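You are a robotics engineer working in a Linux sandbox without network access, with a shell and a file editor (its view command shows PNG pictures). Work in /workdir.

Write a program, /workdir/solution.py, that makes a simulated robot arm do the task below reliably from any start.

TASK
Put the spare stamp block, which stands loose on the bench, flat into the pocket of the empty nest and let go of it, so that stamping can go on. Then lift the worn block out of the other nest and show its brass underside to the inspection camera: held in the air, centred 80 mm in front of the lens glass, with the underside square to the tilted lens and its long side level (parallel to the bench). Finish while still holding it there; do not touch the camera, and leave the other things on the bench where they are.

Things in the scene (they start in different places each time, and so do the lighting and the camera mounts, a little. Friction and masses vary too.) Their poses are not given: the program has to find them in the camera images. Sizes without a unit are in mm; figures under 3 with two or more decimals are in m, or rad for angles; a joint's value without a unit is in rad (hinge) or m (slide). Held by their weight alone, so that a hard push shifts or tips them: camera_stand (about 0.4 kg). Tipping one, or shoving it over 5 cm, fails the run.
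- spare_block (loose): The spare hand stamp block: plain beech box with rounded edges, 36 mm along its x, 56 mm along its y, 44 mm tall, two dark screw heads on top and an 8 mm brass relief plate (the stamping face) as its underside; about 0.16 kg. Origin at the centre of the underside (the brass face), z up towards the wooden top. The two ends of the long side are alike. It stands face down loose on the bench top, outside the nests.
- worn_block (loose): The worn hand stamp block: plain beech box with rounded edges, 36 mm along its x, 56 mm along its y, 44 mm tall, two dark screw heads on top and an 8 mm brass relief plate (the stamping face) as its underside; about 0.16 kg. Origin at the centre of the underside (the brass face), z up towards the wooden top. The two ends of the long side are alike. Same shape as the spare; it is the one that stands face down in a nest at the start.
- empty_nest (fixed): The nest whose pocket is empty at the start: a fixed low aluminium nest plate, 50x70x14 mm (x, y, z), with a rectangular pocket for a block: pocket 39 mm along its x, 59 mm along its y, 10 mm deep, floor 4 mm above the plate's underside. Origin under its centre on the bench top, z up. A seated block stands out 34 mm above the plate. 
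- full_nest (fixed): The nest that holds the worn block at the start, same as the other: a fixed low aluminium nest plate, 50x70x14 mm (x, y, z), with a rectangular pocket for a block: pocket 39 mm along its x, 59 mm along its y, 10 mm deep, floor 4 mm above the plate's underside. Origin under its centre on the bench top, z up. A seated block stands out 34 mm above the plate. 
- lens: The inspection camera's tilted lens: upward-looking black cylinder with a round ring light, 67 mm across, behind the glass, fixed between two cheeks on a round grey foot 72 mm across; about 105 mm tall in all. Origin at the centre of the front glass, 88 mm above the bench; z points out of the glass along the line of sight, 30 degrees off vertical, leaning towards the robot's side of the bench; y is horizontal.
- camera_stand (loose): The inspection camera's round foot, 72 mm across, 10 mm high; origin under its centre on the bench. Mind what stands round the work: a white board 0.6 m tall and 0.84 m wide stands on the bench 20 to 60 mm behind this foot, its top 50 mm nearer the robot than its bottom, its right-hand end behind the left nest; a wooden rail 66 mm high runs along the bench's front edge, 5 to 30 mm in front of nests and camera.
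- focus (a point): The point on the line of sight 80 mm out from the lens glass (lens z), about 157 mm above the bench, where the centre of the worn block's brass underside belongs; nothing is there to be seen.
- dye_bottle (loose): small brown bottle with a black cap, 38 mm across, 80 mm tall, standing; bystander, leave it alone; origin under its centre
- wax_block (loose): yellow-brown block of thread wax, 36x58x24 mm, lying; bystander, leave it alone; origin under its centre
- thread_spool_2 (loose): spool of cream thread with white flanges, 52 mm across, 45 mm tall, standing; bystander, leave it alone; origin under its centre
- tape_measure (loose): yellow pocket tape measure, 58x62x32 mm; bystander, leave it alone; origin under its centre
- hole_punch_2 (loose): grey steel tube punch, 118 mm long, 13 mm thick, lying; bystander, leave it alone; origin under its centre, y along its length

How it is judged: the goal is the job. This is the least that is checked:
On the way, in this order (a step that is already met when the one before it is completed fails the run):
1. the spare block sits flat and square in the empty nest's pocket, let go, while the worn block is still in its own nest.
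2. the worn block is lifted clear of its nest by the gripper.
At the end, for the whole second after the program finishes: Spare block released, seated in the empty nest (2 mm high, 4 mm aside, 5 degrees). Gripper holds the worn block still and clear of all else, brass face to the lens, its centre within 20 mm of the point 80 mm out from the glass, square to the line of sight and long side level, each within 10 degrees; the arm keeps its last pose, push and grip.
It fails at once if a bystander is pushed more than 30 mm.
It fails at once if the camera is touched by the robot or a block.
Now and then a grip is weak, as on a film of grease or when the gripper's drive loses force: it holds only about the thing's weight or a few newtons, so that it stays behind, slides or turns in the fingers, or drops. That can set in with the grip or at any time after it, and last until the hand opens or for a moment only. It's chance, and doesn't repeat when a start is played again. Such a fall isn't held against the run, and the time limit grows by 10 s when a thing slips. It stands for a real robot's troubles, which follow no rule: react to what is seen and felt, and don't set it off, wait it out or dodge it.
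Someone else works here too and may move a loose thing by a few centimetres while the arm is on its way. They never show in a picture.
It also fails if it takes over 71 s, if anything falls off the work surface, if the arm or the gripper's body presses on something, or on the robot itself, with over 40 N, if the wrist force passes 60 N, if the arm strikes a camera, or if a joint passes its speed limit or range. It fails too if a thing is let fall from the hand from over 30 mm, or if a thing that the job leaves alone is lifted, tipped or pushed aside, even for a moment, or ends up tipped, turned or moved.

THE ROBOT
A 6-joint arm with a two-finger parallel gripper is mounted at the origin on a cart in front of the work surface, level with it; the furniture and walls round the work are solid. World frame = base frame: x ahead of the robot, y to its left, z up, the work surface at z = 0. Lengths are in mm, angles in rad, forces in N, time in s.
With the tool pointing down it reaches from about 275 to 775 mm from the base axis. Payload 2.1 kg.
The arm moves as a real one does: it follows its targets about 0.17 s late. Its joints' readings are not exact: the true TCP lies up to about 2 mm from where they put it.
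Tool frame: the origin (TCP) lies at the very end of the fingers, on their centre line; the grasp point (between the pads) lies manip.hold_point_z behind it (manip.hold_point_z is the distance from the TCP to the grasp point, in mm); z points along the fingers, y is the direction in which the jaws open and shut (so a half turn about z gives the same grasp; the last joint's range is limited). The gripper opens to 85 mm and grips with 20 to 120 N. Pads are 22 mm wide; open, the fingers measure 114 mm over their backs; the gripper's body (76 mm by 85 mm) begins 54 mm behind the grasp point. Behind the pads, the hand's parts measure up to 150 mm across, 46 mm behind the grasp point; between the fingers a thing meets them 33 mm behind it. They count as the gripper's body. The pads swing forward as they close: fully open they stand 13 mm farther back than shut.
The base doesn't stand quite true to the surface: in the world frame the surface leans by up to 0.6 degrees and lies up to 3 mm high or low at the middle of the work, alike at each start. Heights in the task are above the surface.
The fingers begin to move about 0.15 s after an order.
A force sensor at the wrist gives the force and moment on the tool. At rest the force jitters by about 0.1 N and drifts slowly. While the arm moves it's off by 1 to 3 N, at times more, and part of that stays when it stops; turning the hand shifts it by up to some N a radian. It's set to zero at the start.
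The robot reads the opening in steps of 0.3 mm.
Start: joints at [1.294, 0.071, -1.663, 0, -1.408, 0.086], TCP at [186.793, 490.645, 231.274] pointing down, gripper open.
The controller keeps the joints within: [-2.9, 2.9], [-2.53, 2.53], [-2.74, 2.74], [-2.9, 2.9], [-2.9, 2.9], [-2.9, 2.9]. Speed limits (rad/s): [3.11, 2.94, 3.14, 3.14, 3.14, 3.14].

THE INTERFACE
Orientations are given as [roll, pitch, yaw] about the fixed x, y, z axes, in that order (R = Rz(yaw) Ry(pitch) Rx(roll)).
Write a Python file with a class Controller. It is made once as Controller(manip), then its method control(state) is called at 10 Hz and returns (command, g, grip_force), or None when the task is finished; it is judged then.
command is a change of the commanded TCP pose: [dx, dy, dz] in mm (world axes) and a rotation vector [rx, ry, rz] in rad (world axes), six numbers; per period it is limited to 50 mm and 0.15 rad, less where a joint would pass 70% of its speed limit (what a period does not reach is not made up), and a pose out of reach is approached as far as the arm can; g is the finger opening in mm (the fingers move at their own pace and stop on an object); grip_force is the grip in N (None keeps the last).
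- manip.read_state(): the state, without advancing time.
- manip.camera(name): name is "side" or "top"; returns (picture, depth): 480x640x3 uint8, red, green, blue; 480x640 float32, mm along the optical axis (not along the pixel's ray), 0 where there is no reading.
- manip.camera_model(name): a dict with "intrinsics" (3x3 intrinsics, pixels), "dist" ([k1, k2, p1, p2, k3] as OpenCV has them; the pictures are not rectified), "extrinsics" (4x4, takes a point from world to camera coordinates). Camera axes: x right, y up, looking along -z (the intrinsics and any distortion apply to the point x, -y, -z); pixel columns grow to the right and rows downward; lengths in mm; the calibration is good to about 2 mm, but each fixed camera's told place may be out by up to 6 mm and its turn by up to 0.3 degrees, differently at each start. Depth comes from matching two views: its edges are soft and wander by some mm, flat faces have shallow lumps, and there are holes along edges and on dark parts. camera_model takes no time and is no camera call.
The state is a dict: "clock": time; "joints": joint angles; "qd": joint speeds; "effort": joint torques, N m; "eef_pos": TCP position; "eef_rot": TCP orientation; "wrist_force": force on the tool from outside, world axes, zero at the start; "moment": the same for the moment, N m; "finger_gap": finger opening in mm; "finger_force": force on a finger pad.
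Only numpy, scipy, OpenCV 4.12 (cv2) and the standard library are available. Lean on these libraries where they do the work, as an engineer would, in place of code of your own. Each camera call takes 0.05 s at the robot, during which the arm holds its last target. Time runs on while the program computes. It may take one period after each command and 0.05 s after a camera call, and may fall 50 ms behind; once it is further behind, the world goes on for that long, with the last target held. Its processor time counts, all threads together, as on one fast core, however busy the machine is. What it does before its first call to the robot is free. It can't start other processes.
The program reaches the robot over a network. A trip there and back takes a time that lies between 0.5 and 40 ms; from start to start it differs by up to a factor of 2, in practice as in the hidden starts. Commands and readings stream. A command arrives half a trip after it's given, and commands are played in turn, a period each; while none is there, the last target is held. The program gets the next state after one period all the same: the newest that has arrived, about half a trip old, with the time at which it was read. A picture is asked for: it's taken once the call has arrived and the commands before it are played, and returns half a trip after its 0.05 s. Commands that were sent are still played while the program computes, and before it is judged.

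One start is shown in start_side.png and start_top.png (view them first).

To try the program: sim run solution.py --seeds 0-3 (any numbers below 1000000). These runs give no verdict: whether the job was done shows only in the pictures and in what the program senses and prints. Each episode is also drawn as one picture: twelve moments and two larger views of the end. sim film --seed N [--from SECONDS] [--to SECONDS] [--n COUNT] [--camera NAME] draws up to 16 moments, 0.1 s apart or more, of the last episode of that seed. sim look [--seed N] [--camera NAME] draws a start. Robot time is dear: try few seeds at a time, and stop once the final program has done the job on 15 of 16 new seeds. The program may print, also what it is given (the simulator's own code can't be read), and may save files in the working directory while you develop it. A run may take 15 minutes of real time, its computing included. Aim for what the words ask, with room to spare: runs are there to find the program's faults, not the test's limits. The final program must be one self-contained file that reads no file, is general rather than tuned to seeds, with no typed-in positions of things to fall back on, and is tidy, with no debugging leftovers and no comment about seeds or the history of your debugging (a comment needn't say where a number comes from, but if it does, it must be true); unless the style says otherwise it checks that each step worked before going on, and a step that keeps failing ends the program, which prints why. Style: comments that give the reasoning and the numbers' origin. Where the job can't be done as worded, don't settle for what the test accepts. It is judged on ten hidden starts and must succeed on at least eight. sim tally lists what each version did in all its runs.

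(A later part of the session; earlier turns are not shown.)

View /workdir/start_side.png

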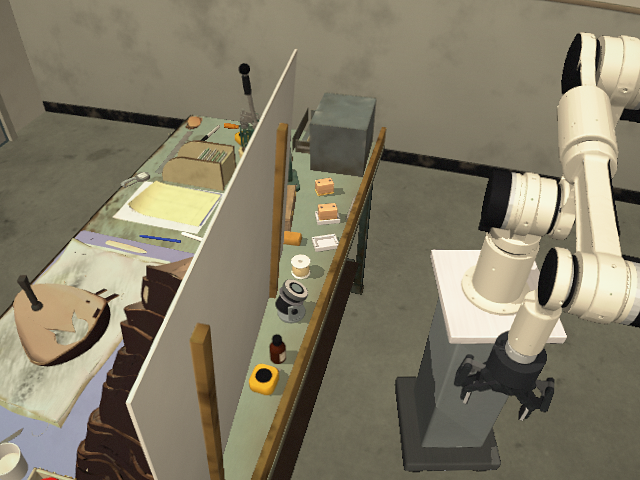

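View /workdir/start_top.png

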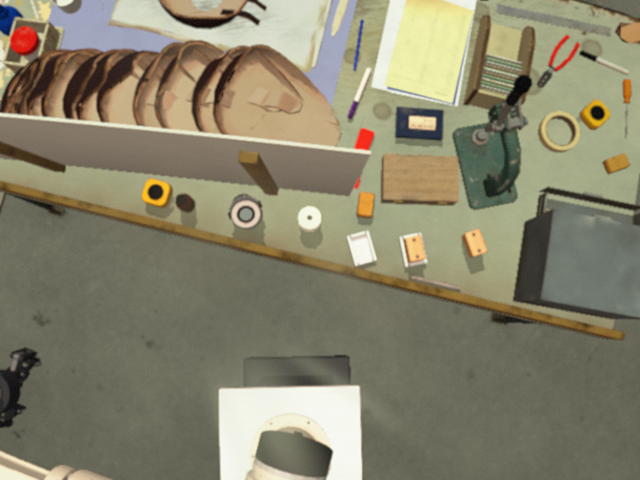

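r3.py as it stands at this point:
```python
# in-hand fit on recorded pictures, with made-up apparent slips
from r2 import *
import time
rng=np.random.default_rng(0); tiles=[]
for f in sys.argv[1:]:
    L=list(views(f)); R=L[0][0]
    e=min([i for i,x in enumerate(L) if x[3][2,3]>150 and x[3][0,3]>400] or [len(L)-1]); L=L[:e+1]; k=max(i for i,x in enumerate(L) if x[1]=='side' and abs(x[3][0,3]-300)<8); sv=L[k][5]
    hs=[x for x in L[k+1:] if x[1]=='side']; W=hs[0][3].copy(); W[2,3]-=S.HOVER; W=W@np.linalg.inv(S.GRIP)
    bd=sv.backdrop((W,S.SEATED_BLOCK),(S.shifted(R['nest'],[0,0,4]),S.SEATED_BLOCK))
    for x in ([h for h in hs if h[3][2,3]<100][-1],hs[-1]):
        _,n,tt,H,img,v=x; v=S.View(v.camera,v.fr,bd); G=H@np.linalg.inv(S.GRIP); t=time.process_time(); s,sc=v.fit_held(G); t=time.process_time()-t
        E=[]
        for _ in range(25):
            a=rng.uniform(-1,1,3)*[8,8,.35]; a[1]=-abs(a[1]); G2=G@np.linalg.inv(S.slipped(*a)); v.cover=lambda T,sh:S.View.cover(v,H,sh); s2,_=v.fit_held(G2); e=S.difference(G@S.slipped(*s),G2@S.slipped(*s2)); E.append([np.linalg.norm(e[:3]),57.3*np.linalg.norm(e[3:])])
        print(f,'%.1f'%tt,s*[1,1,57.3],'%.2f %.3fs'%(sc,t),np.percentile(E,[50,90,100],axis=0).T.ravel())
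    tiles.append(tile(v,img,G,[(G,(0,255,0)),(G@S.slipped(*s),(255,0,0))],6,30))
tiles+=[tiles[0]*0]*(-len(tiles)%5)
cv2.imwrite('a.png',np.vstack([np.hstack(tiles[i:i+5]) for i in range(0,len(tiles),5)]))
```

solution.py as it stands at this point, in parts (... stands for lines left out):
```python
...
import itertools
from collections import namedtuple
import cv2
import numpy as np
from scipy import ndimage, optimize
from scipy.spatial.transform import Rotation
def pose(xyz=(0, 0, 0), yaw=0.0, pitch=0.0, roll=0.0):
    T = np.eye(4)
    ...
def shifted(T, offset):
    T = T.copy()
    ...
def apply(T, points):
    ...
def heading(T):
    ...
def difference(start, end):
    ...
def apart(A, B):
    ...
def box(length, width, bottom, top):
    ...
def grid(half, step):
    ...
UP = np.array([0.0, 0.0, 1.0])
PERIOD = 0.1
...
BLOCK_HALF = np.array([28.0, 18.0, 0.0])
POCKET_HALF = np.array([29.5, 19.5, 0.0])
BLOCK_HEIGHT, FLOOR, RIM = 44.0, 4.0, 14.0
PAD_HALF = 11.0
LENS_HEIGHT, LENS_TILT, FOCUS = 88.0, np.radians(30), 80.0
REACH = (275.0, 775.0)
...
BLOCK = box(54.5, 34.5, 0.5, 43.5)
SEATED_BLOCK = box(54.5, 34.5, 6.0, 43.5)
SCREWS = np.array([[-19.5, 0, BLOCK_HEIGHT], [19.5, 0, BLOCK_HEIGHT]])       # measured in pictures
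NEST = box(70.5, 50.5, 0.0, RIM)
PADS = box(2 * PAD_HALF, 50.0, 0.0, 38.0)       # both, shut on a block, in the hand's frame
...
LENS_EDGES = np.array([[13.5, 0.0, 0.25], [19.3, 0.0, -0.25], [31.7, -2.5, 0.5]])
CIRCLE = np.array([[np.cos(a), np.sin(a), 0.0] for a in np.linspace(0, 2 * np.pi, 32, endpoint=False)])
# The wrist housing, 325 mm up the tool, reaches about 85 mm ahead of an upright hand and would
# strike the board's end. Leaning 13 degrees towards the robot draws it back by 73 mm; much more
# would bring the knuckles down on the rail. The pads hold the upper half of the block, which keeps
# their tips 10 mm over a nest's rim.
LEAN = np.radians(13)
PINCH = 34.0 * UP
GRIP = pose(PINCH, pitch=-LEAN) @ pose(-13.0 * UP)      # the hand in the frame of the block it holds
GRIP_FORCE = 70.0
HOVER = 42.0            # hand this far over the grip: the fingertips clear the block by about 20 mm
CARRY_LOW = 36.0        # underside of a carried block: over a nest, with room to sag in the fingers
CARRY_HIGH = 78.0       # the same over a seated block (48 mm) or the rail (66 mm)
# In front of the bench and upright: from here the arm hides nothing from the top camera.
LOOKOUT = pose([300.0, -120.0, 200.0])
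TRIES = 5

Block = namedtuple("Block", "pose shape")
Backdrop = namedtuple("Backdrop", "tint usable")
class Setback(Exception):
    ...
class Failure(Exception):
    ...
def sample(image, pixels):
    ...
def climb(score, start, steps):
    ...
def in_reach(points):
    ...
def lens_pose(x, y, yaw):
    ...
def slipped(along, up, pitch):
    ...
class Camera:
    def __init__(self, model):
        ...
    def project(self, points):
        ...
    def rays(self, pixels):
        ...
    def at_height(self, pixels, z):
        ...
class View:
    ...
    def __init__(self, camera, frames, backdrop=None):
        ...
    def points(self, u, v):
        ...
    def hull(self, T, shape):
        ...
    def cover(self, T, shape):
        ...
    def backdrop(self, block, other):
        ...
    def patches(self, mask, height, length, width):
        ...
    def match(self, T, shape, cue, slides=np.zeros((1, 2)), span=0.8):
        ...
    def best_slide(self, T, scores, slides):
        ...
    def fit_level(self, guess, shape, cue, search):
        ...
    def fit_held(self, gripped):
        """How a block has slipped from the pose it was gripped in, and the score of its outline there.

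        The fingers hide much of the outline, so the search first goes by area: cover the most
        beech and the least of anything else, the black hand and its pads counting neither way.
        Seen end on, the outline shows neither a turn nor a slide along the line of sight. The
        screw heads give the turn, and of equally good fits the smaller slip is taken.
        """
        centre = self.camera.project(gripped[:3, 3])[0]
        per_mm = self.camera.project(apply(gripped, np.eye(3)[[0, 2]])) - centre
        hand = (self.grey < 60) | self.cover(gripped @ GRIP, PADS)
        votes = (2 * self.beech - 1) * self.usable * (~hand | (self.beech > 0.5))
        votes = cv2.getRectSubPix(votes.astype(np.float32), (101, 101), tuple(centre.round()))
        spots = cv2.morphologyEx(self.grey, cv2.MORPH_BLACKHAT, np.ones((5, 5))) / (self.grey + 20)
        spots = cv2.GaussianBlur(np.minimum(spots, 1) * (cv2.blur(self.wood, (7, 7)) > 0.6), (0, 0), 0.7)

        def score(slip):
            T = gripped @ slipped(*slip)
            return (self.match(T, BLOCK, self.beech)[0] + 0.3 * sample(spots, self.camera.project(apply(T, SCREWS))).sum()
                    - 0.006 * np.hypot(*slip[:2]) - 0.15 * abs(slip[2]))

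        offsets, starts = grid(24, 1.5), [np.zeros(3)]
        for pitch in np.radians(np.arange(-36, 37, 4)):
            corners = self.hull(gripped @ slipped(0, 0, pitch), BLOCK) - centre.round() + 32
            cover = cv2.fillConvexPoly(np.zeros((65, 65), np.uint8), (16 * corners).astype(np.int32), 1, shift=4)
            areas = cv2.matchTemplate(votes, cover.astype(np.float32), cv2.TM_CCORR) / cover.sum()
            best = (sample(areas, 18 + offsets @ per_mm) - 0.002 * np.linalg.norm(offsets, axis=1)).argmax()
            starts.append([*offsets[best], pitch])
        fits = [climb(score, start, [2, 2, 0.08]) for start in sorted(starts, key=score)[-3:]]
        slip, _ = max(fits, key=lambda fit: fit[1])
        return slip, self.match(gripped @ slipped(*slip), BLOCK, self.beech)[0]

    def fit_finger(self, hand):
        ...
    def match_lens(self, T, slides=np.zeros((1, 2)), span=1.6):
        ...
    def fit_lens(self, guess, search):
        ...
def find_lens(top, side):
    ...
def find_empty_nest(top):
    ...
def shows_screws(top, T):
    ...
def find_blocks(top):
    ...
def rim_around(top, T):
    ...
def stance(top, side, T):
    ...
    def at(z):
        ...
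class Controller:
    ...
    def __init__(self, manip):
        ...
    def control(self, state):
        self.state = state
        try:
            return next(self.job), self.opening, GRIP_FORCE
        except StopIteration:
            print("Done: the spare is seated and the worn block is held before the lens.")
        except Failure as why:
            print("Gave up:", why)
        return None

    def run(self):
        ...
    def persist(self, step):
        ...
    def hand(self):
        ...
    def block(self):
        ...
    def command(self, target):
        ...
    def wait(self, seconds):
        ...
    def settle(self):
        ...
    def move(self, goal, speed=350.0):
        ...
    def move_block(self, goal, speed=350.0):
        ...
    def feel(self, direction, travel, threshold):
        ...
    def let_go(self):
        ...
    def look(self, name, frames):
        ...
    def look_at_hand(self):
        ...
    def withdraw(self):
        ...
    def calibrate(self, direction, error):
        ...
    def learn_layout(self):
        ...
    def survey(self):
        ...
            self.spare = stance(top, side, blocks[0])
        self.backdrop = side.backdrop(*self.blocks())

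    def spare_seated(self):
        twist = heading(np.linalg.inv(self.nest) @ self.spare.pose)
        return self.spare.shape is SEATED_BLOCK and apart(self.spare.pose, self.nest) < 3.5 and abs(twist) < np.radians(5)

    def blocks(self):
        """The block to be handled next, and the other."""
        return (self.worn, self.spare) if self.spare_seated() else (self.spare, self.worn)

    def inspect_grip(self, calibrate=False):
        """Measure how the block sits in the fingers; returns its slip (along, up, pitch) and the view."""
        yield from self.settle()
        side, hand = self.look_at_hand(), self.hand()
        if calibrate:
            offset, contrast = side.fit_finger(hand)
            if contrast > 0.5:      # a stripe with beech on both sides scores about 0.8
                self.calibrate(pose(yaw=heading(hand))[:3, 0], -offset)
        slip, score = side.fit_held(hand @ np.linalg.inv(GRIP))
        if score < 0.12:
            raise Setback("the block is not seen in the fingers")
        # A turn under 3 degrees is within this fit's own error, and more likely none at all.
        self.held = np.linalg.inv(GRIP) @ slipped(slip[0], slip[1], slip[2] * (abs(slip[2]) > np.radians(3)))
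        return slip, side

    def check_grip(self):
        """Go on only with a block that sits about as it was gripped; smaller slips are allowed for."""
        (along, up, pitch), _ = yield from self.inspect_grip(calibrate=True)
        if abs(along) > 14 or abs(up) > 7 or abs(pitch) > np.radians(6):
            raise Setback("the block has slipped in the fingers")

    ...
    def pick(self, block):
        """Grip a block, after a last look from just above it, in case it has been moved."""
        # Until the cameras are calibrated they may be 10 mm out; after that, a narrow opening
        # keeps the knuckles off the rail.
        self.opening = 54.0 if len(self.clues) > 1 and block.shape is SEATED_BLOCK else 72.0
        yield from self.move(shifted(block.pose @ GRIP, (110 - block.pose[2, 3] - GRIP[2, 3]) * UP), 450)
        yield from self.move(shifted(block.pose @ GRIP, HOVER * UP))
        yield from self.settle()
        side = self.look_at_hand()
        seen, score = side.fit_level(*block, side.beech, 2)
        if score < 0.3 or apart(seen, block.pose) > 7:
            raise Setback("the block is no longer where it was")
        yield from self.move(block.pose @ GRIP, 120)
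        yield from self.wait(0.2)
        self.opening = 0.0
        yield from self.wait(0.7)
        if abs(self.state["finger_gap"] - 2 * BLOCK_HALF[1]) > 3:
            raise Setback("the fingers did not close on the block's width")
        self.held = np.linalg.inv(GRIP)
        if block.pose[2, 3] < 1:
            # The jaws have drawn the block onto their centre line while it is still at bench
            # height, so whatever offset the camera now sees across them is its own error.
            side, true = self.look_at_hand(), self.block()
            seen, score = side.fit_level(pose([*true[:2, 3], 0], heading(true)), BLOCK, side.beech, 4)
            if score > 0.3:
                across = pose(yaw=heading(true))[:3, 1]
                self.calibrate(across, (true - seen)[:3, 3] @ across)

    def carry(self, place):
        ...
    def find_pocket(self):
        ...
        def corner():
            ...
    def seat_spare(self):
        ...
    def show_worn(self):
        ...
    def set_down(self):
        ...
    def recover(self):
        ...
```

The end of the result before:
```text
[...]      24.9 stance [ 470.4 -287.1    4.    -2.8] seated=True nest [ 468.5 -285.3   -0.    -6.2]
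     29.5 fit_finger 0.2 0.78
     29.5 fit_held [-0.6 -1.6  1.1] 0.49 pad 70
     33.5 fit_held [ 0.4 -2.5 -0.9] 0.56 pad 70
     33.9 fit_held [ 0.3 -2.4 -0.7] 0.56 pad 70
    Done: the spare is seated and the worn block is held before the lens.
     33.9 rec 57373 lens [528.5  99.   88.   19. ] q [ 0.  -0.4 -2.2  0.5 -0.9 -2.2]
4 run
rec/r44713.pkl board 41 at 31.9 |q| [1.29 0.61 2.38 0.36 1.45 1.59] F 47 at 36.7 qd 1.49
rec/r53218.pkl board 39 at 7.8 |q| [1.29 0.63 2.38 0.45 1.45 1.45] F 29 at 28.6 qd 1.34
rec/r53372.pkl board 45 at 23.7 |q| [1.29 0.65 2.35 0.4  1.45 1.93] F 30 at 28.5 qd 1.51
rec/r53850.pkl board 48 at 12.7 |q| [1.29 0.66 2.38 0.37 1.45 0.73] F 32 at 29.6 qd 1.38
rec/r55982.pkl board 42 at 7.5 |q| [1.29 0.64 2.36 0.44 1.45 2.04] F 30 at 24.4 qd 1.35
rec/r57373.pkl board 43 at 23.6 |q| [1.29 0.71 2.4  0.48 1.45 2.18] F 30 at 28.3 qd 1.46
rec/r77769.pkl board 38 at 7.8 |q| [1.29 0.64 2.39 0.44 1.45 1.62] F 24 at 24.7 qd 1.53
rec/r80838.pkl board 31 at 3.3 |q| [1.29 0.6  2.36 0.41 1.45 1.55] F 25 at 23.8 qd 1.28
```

```bash
cd /workdir; python3 - <<'E'
import pickle,numpy as np
np.set_printoptions(precision=1,suppress=True,linewidth=200)
for f,t in(('44713',36.7),('53850',29.6),('57373',28.3),('57373',10.2)):
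    print(f)
    for st,T,o,h in pickle.load(open(f'rec/r{f}.pkl','rb'))['log']:
        if -.35<st['clock']-t<.85: print('%.1f'%st['clock'],st['eef_pos'],T[:3,3]-st['eef_pos'],st['wrist_force'],o,round(st['finger_gap'],1),round(st['finger_force']))
exec(open('ed.py').read())
rep("""        screw heads give the turn, and of equally good fits the smaller slip is taken.
""","""        screw heads give the turn, and of equally good fits the smaller slip is taken. The fit may
        also shift 2 or 3 mm across the jaws: that is the calibration's error, and it would
        otherwise pass for a long slide.
""")
rep("""        def score(slip):
            T = gripped @ slipped(*slip)
            return (self.match(T, BLOCK, self.beech)[0] + 0.3 * sample(spots, self.camera.project(apply(T, SCREWS))).sum()
                    - 0.006 * np.hypot(*slip[:2]) - 0.15 * abs(slip[2]))

        offsets, starts = grid(24, 1.5), [np.zeros(3)]
""","""        def placed(along, up, pitch, across):
            return shifted(gripped @ slipped(along, up, pitch), across * gripped[:3, 1])

        def score(p):
            T = placed(*p)
            screws = sample(spots, self.camera.project(apply(T, SCREWS))).sum()
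            cost = 0.008 * np.hypot(p[0], p[1]) + 0.15 * abs(p[2]) + 0.004 * p[3] ** 2
            return self.match(T, BLOCK, self.beech)[0] + 0.3 * screws - cost

        offsets, starts = grid(24, 1.5), []
""")
rep("starts.append([*offsets[best], pitch])","starts.append([*offsets[best], pitch, 0])")
rep("""        fits = [climb(score, start, [2, 2, 0.08]) for start in sorted(starts, key=score)[-3:]]
        slip, _ = max(fits, key=lambda fit: fit[1])
        return slip, self.match(gripped @ slipped(*slip), BLOCK, self.beech)[0]
""","""        starts = [np.zeros(4), *sorted(starts, key=score)[-2:]]
        best, _ = max((climb(score, start, [2, 2, 0.08, 2]) for start in starts), key=lambda fit: fit[1])
        return best[:3], self.match(placed(*best), BLOCK, self.beech)[0]
""")
save()
E
OMP_NUM_THREADS=1 python3 r3.py rec/r*.pkl
```

View /workdir/a.png

```text
44713
36.4 [ 455.2 -165.6   26. ] [ 0.3 -0.3 -0.7] [-0.9 -0.7 -0.3] 0.0 53.9 0
36.5 [ 455.7 -165.7   26. ] [-0.2 -0.2 -0.7] [-0.5 -0.5  0.5] 0.0 53.9 0
36.6 [ 455.8 -165.7   26. ] [-0.3 -0.1 -0.7] [-0.6 -0.6 -0.1] 0.0 49.2 0
36.7 [ 455.5 -167.9   26.6] [ 0.   2.1 -1.3] [-18.3 -19.   38.8] 0.0 35.2 51
36.8 [ 455.7 -168.1   26.8] [-0.3  2.2 -1.5] [ -8.8 -14.9  15.9] 0.0 34.8 68
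36.9 [ 455.7 -168.1   26.8] [-0.3  2.2 -1.5] [ -9.  -14.7  16. ] 0.0 34.8 68
37.0 [ 455.7 -168.1   26.8] [-0.3  2.2 -1.5] [ -8.9 -14.9  16.1] 0.0 34.8 68
37.1 [ 455.7 -168.1   26.8] [-0.3  2.2  1.9] [ -8.7 -14.8  16.1] 0.0 34.8 68
37.2 [ 455.7 -168.1   26.8] [-0.3  2.2  9.8] [ -8.3 -14.9  13.4] 0.0 34.8 68
37.3 [ 455.1 -167.8   27.4] [ 0.3  2.  18.7] [ -2.3 -16.5  -4.2] 0.0 34.5 70
37.4 [ 453.6 -167.3   31. ] [ 1.9  1.5 23. ] [ -2.5 -15.8  -5.1] 0.0 34.5 70
37.5 [ 453.8 -166.8   38.9] [ 1.7  0.9 18.5] [-1.5 -0.1 -1. ] 0.0 34.5 71
53850
29.4 [ 435.7 -284.    26. ] [-0.1 -0.1 -0.7] [-0.  -0.4 -0.2] 0.0 53.9 0
29.4 [ 435.8 -284.1   26. ] [-0.3 -0.  -0.7] [ 0.1 -0.2 -0.3] 0.0 49.2 0
29.6 [ 435.9 -284.1   26.2] [-0.4  0.1 -0.9] [-9.6  4.  30.2] 0.0 34.8 54
29.6 [ 436.1 -284.3   26.3] [-0.6  0.2 -1. ] [-0.9  0.   8. ] 0.0 34.5 70
29.8 [ 436.1 -284.3   26.3] [-0.6  0.2 -1. ] [-0.7  0.2  8.4] 0.0 34.5 70
29.9 [ 436.1 -284.3   26.3] [-0.6  0.2 -1. ] [-0.9  0.4  8.2] 0.0 34.5 70
29.9 [ 436.1 -284.3   26.3] [-0.6  0.2  2.3] [-1.   0.2  8. ] 0.0 34.5 70
30.1 [ 436.1 -284.3   26.3] [-0.6  0.2 10.3] [-0.9 -0.   7.7] 0.0 34.5 70
30.1 [ 435.4 -283.6   26.9] [ 0.1 -0.5 19.2] [-0.2 -0.3 -2.6] 0.0 34.5 70
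30.2 [ 434.5 -283.2   31.2] [ 1.  -0.9 22.8] [-0.5 -2.5 -2.8] 0.0 34.5 70
30.4 [ 434.9 -283.3   39.8] [ 0.7 -0.8 17.5] [-0.7 -1.  -1.8] 0.0 34.5 70
30.4 [ 435.7 -284.    49.1] [-0.1 -0.1  8.2] [ 1.  -1.4 -2.1] 0.0 34.5 70
57373
28.0 [ 455.  -148.9   26. ] [ 0.3 -0.3 -0.7] [-0.8  0.9 -0.1] 0.0 53.9 0
28.1 [ 455.5 -149.    26. ] [-0.2 -0.1 -0.7] [-0.4  0.9 -0.2] 0.0 53.9 0
28.2 [ 455.6 -149.1   26. ] [-0.3 -0.1 -0.7] [-0.2  0.9 -0.2] 0.0 49.2 0
28.3 [ 455.8 -149.2   26.2] [-0.5 -0.  -0.8] [-10.1   3.9  28.4] 0.0 34.8 54
28.4 [ 456.  -149.3   26.3] [-0.8  0.1 -1. ] [-1.5  0.9  9.1] 0.0 34.8 71
28.5 [ 456.  -149.3   26.3] [-0.8  0.1 -1. ] [-1.4  1.1  9.3] 0.0 34.8 71
28.6 [ 456.  -149.3   26.3] [-0.8  0.1 -1. ] [-1.5  0.8  9.2] 0.0 34.8 71
28.7 [ 456.1 -149.3   26.3] [-0.8  0.1  2.4] [-1.4  1.   9.1] 0.0 34.8 71
28.8 [ 456.  -149.3   26.3] [-0.8  0.1 10.3] [-1.1  1.1  8. ] 0.0 34.8 71
28.9 [ 455.3 -149.    27. ] [ 0.  -0.2 19.1] [ 1.3 -3.2 -3.1] 0.0 34.5 70
29.0 [ 454.4 -149.1   31.4] [ 0.9 -0.  22.6] [ 2.  -4.3 -2.9] 0.0 34.5 70
29.1 [ 454.2 -148.7   39.4] [ 1.1 -0.5 17.9] [-0.  -0.1 -3.3] 0.0 34.5 70
57373
9.9 [ 456.2 -405.4   57.2] [ -0.5   0.2 -25. ] [0.3 1.2 0.7] 72.0 72.0 0
10.0 [ 455.9 -405.2   48.4] [ -0.3  -0.  -24. ] [0.8 1.9 0.2] 72.0 72.0 0
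10.1 [ 455.6 -405.    38.3] [  0.1  -0.3 -17. ] [ 0.1  2.  -0.9] 72.0 72.0 0
10.2 [ 455.3 -404.8   29.3] [ 0.3 -0.5 -8. ] [-0.5  1.7 -0.6] 72.0 72.0 0
10.3 [ 455.2 -404.7   23.7] [ 0.4 -0.6 -2.4] [ 0.7  1.7 -0.3] 72.0 72.0 0
10.4 [ 455.4 -404.9   22. ] [ 0.2 -0.4 -0.6] [ 0.2  1.6 -0.4] 0.0 72.0 0
10.5 [ 455.8 -405.2   22. ] [-0.1 -0.1 -0.7] [-0.1  1.5 -0.1] 0.0 72.0 0
10.6 [ 455.9 -405.2   22. ] [-0.2 -0.  -0.7] [ 0.1  1.4 -0.4] 0.0 67.3 0
10.7 [ 455.8 -405.2   22. ] [-0.2 -0.  -0.6] [0.1 1.4 0.2] 0.0 52.9 0
10.8 [ 455.9 -405.2   21.9] [-0.2 -0.1 -0.6] [0.4 1.7 0.2] 0.0 37.5 0
10.9 [ 456.2 -405.5   22.3] [-0.6  0.2 -0.9] [-0.7  1.1  7.7] 0.0 34.5 72
11.0 [ 456.2 -405.5   22.2] [-0.6  0.2 -0.9] [-0.4  1.3  8. ] 0.0 34.5 72
rec/r44713.pkl 37.9 [-0.2 -0.1  0. ] 0.51 0.071s [0.3 0.4 0.8 0.1 0.3 0.5]
rec/r44713.pkl 42.1 [-2.   1.7 -0.4] 0.52 0.079s [2.8 5.2 7.4 0.3 0.7 0.7]
rec/r53218.pkl 29.8 [ 0.3 -0.   0.5] 0.57 0.056s [0.5 0.8 0.9 0.1 0.5 0.6]
rec/r53218.pkl 33.6 [-1.7  1.1 -0. ] 0.43 0.090s [2.2 4.5 6.7 1.7 2.  2.3]
rec/r53372.pkl 29.7 [-1.6 -0.3  0.3] 0.50 0.074s [1.  1.4 1.5 0.8 1.7 1.8]
rec/r53372.pkl 34.0 [-0.9  1.1 -1.5] 0.52 0.060s [1.4 4.2 4.5 0.6 2.2 2.2]
rec/r53850.pkl 30.8 [ 0.6 -1.  -0.5] 0.54 0.069s [0.2 0.4 0.5 0.1 0.2 0.4]
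rec/r53850.pkl 34.0 [ 4.2 -2.  -1. ] 0.54 0.110s [3.  6.2 8.1 0.1 0.6 0.7]
rec/r55982.pkl 25.6 [ 0.3 -1.1 -0. ] 0.59 0.068s [0.5 0.7 1.2 0.7 1.  1.2]
rec/r55982.pkl 29.2 [ 1.2 -1.6  0. ] 0.39 0.069s [1.6 3.4 3.8 1.2 2.  2.3]
rec/r57373.pkl 29.5 [-0.1 -0.6  1.3] 0.49 0.054s [0.3 0.8 1.  0.3 1.  1. ]
rec/r57373.pkl 33.5 [ 0.8 -2.1 -0.7] 0.56 0.060s [0.7 1.6 1.7 0.4 0.5 0.6]
rec/r77769.pkl 25.9 [ 0.1 -1.4 -0.6] 0.60 0.076s [0.5 0.7 0.9 0.5 0.7 0.8]
rec/r77769.pkl 29.7 [ 1.1 -0.7 -1.6] 0.50 0.061s [4.1 7.7 8.7 0.3 0.7 1. ]
rec/r80838.pkl 24.9 [ 0.6 -0.4 -0. ] 0.49 0.066s [0.5 0.6 0.7 0.2 0.5 0.5]
rec/r80838.pkl 29.1 [ 0.8 -1.  -0.2] 0.50 0.057s [1.8 5.5 6.  0.4 0.5 0.6]
```

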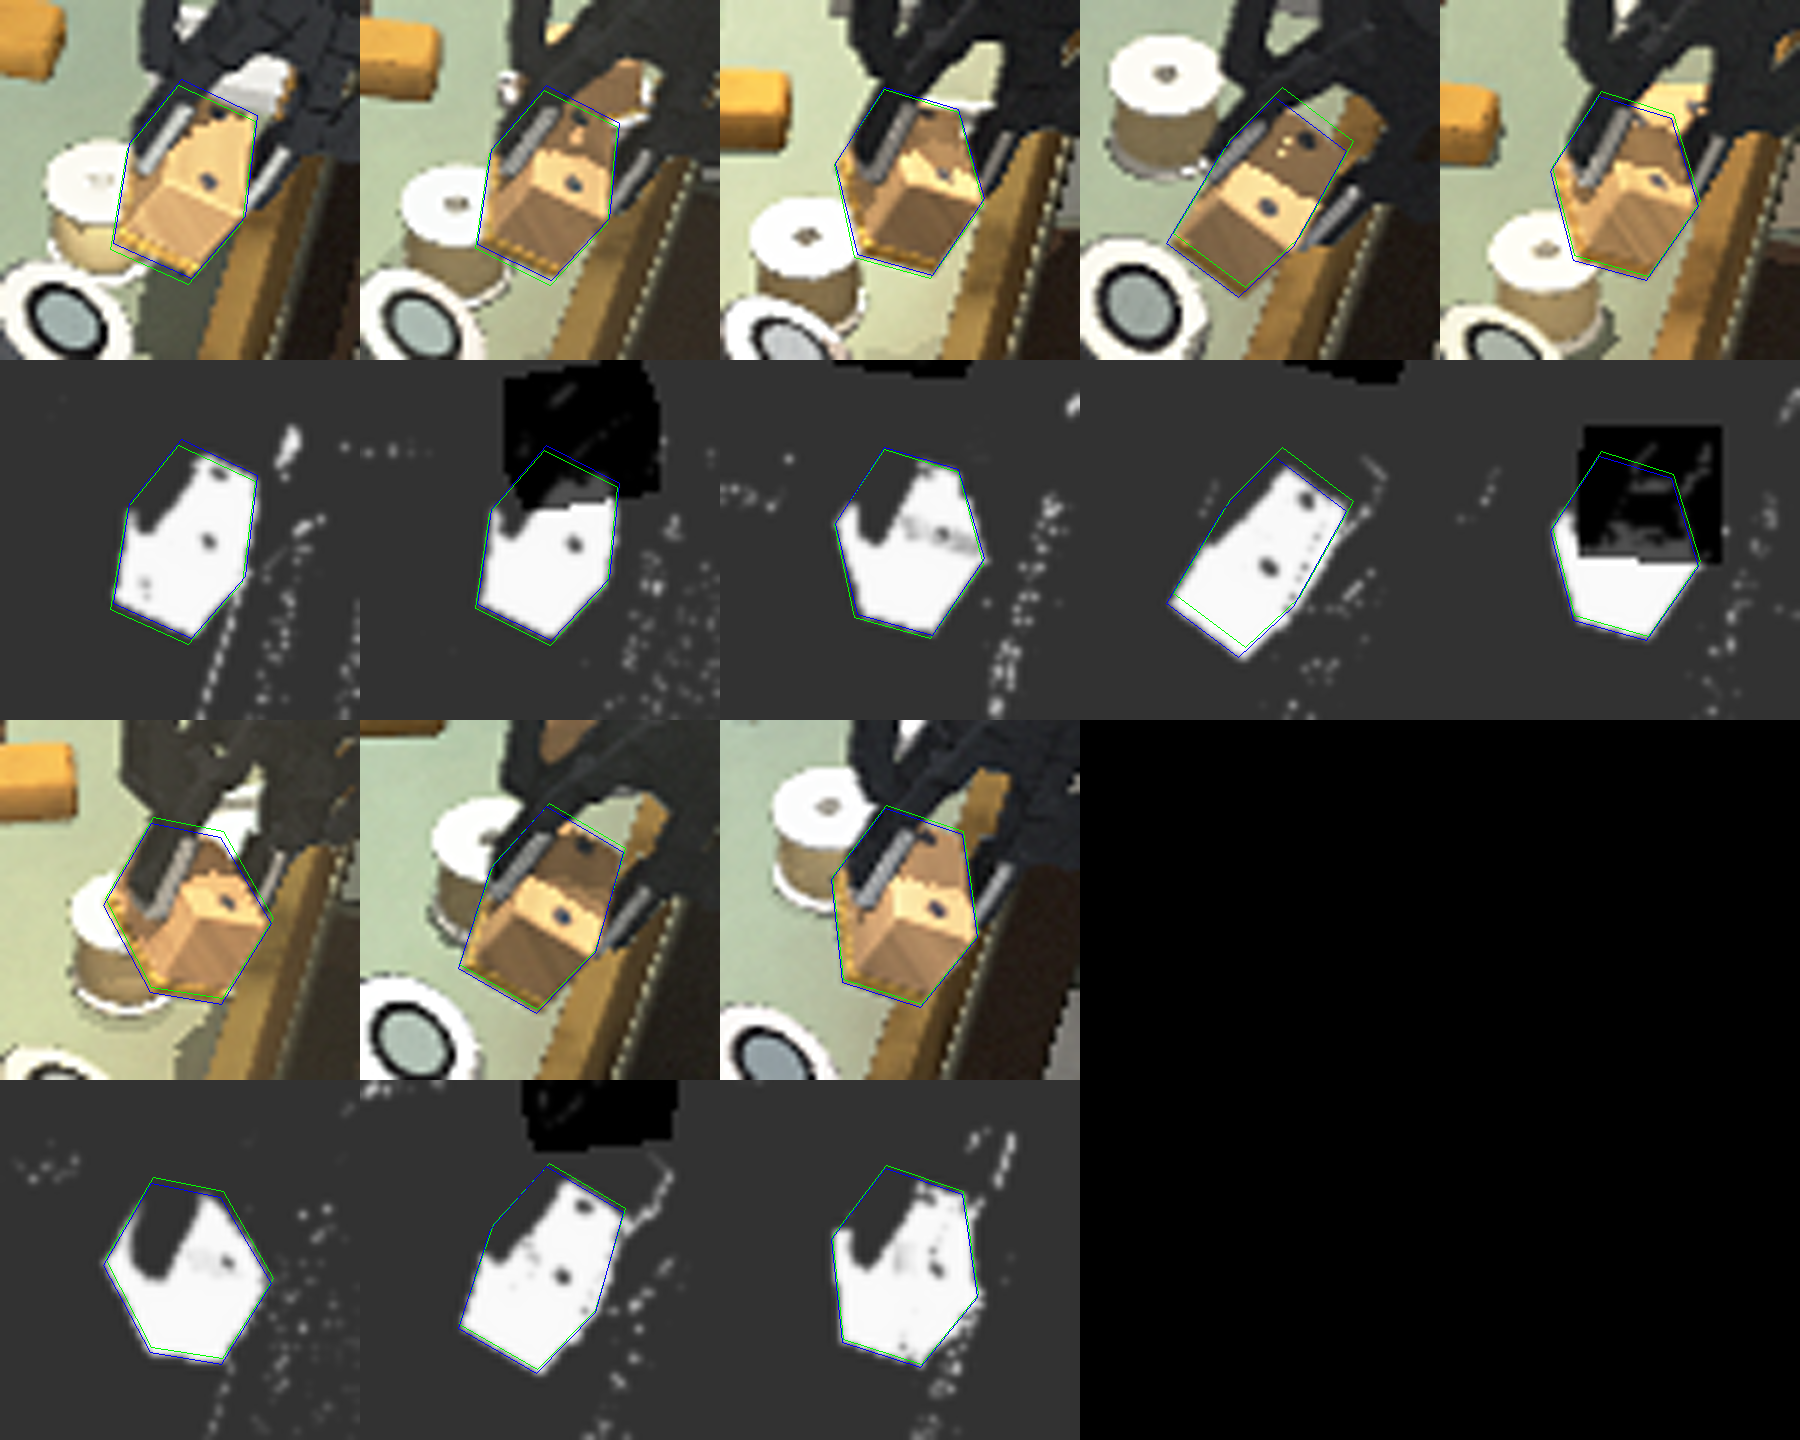

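```bash
cd /workdir; python3 - <<'E'
exec(open('ed.py').read())
rep("GRIP_FORCE = 70.0\n","CLOSING_FORCE, HOLDING_FORCE = 25.0, 70.0       # shutting at the full force would jolt the wrist\n")
rep("self.opening, GRIP_FORCE","self.opening, CLOSING_FORCE if self.held is None else HOLDING_FORCE")
rep("""        self.opening = 0.0
        yield from self.wait(0.7)
""","""        self.opening = 0.0
        yield from self.wait(0.7)
""")
rep("""        self.held = np.linalg.inv(GRIP)
        if block""","""        self.held = np.linalg.inv(GRIP)
        yield from self.move(self.hand())       # a block in a nest draws the hand aside: give way
        if block""")
rep("abs(up) > 7 or","not -10 < up < 7 or")
between("        twist = heading","    def blocks(",'''        """Seen as low as the pocket's floor, and within the pocket's play plus the cameras' error."""
        twist = abs(heading(np.linalg.inv(self.nest) @ self.spare.pose))
        return self.spare.shape is SEATED_BLOCK and apart(self.spare.pose, self.nest) < 4.5 and twist < np.radians(6)

''')
save()
E
sim run dev.py --seeds 100-107 > run1.txt 2>&1; grep -v -e ' cal ' -e drawn -e 'True moved' -e printed -e fit_finger run1.txt
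```

```text
seed 100: ran (31.52 s, 0.05 s of it while the program computed)
  peaks (forces smoothed over 0.04 s; joint_speed as a share of its limit): {'wrist_N': 19.84, 'joint_speed': 0.49}
      8.3 fit_held [ 1.3 -0.6  0. ] 0.58 pad 70
     14.3 pocket [-0.2  0.5]
     20.1 stance [ 473.  -282.5    4.    16. ] seated=True nest [ 471.9 -281.5    0.    14.9]
     24.9 fit_held [-0.1 -0.  -0.4] 0.52 pad 70
     29.8 fit_held [ 0.2  0.3 -0. ] 0.55 pad 70
     30.1 fit_held [0. 0. 0.] 0.55 pad 70
    Done: the spare is seated and the worn block is held before the lens.
     30.1 rec 94560 lens [525.5 115.1  88.   21.8] q [ 0.  -0.4 -2.2  0.5 -0.9 -2.2]
seed 101: ran (31.62 s, 0.12 s of it while the program computed)
  peaks (forces smoothed over 0.04 s; joint_speed as a share of its limit): {'wrist_N': 21.26, 'joint_speed': 0.48}
      9.3 fit_held [-4.1 -0.9  0.8] 0.51 pad 70
     15.3 pocket [-0.5 -0.4]
     21.1 stance [ 462.7 -166.3    4.    -5.9] seated=True nest [ 461.6 -166.5    0.    -6.4]
     26.0 fit_held [-0.9 -0.5  0. ] 0.56 pad 70
     29.8 fit_held [ 2.2 -2.7 -0.2] 0.54 pad 76
     30.2 fit_held [ 2.2 -2.7 -0.1] 0.53 pad 76
    Done: the spare is seated and the worn block is held before the lens.
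     30.2 rec 83021 lens [522.9 108.2  88.    0.8] q [ 0.3 -0.5 -2.4  0.1 -0.7 -1.5]
seed 102: ran (36.29 s, 0.17 s of it while the program computed)
  peaks (forces smoothed over 0.04 s; joint_speed as a share of its limit): {'wrist_N': 19.44, 'joint_speed': 0.48}; upsets: ['spare_block was moved 26 mm at 2.8 s']
    4.5 s, seat_spare: the block is no longer where it was
      7.0 stance [ 446.4 -401.5    0.    34.5] seated=False nest [ 463.2 -289.3   -0.     1.6]
     13.3 fit_held [ 0.4 -0.7 -1.4] 0.55 pad 70
     19.4 pocket [ 0.2 -0.7]
     25.2 stance [ 459.7 -284.5    4.     3.4] seated=True nest [ 458.7 -283.2   -0.     1.6]
     30.0 fit_held [ 0.5 -2.2  0.3] 0.50 pad 70
     34.5 fit_held [ 2.9 -2.8 -0.4] 0.52 pad 70
     34.8 fit_held [ 2.8 -2.8 -0.5] 0.52 pad 70
    Done: the spare is seated and the worn block is held before the lens.
     34.8 rec 24530 lens [521.4  98.1  88.   16.9] q [ 0.  -0.4 -2.3  0.5 -0.9 -2.1]
seed 103: ran (36.29 s, 0.12 s of it while the program computed)
  peaks (forces smoothed over 0.04 s; joint_speed as a share of its limit): {'wrist_N': 21.5, 'joint_speed': 0.43}; upsets: ['spare_block was moved 18 mm at 2.9 s']
    4.7 s, seat_spare: the block is no longer where it was
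      7.1 stance [ 491.4 -434.5    0.   -35. ] seated=False nest [ 452.  -161.6    0.     5.4]
     14.6 fit_held [ 4.7 -0.1  0. ] 0.46 pad 70
     20.7 pocket [-1.3  0.1]
     26.2 stance [ 452.7 -170.8    4.     6.5] seated=True nest [ 452.9 -170.2    0.     5.4]
     31.2 fit_held [-0.3 -0.2  0.9] 0.57 pad 70
     34.5 fit_held [-0.5  1.   0. ] 0.43 pad 70
     34.9 fit_held [-0.7  0.9 -0.1] 0.45 pad 70
    Done: the spare is seated and the worn block is held before the lens.
     34.9 rec 63632 lens [518.6 143.1  88.  -16.1] q [ 0.6 -0.5 -2.4 -0.3 -0.7 -0.6]
seed 104: ran (31.08 s, 0.06 s of it while the program computed)
  peaks (forces smoothed over 0.04 s; joint_speed as a share of its limit): {'wrist_N': 18.8, 'joint_speed': 0.45}
      8.4 fit_held [ 4.5 -1.4  1.8] 0.58 pad 70
     14.5 pocket [ 0.1 -0.2]
     20.2 stance [ 445.7 -276.6    4.    -1.6] seated=True nest [ 445.3 -276.2   -0.    -4.7]
     24.9 fit_held [ 0.7 -1.3 -0.3] 0.51 pad 70
     29.3 fit_held [ 2.9 -1.8  0.7] 0.50 pad 70
     29.7 fit_held [ 2.8 -1.7  0.6] 0.50 pad 70
    Done: the spare is seated and the worn block is held before the lens.
     29.7 rec 44299 lens [521.4 125.3  88.    2.4] q [ 0.3 -0.5 -2.4  0.2 -0.7 -1.5]
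seed 105: ran (35.93 s, 0.06 s of it while the program computed)
  peaks (forces smoothed over 0.04 s; joint_speed as a share of its limit): {'wrist_N': 17.81, 'joint_speed': 0.48}; upsets: ['spare_block was moved 29 mm at 3.0 s']
    4.5 s, seat_spare: the block is no longer where it was
      7.0 stance [ 474.3 -403.6    0.   -14.7] seated=False nest [ 449.  -288.2    0.    -0.1]
     13.3 fit_held [-1.7 -0.5  1. ] 0.53 pad 70
     19.4 pocket [ 0.  -1.1]
     25.2 stance [ 447.2 -291.1    4.     1.2] seated=True nest [ 446.9 -289.5    0.    -0.1]
     30.0 fit_held [-0.7 -0.6  2. ] 0.50 pad 70
     34.1 fit_held [ 0.5 -1.1  0. ] 0.53 pad 70
     34.5 fit_held [ 0.4 -1.  -0. ] 0.53 pad 70
    Done: the spare is seated and the worn block is held before the lens.
     34.5 rec 22221 lens [526.5  99.4  88.   10. ] q [ 0.1 -0.5 -2.3  0.4 -0.8 -1.9]
seed 106: ran (31.92 s, 0.17 s of it while the program computed)
  peaks (forces smoothed over 0.04 s; joint_speed as a share of its limit): {'wrist_N': 19.63, 'joint_speed': 0.49}
      9.4 fit_held [-0.3 -2.3  0. ] 0.54 pad 70
     15.9 pocket [-0.7 -2.1]
     21.6 stance [ 463.6 -173.6    4.   -14. ] seated=True nest [ 462.3 -172.9    0.   -14.2]
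     26.6 fit_held [-0.4 -0.5  0.5] 0.60 pad 70
     30.1 fit_held [ 2. -1. -0.] 0.54 pad 70
     30.5 fit_held [ 2.1 -0.9 -0.7] 0.54 pad 70
    Done: the spare is seated and the worn block is held before the lens.
     30.5 rec 95168 lens [525.2  99.5  88.  -20. ] q [ 0.5 -0.5 -2.4 -0.3 -0.7 -0.6]
seed 107: ran (30.42 s, 0.17 s of it while the program computed)
  peaks (forces smoothed over 0.04 s; joint_speed as a share of its limit): {'wrist_N': 15.47, 'joint_speed': 0.47}
      8.8 fit_held [-6.9 -1.4  0.5] 0.58 pad 70
     14.5 pocket [-2.2 -1.7]
     20.3 stance [ 449.9 -295.9    4.    18.7] seated=True nest [ 450.  -293.3    0.    18.3]
     25.1 fit_held [-0.5  0.1  0. ] 0.49 pad 70
     28.6 fit_held [ 0.   0.  -1.4] 0.54 pad 70
     29.0 fit_held [-0.   0.  -1.5] 0.54 pad 70
    Done: the spare is seated and the worn block is held before the lens.
     29.0 rec 48387 lens [522.   43.7  88.   -6. ] q [ 0.1 -0.6 -2.4  0.2 -0.8 -1.5]
8 run
```

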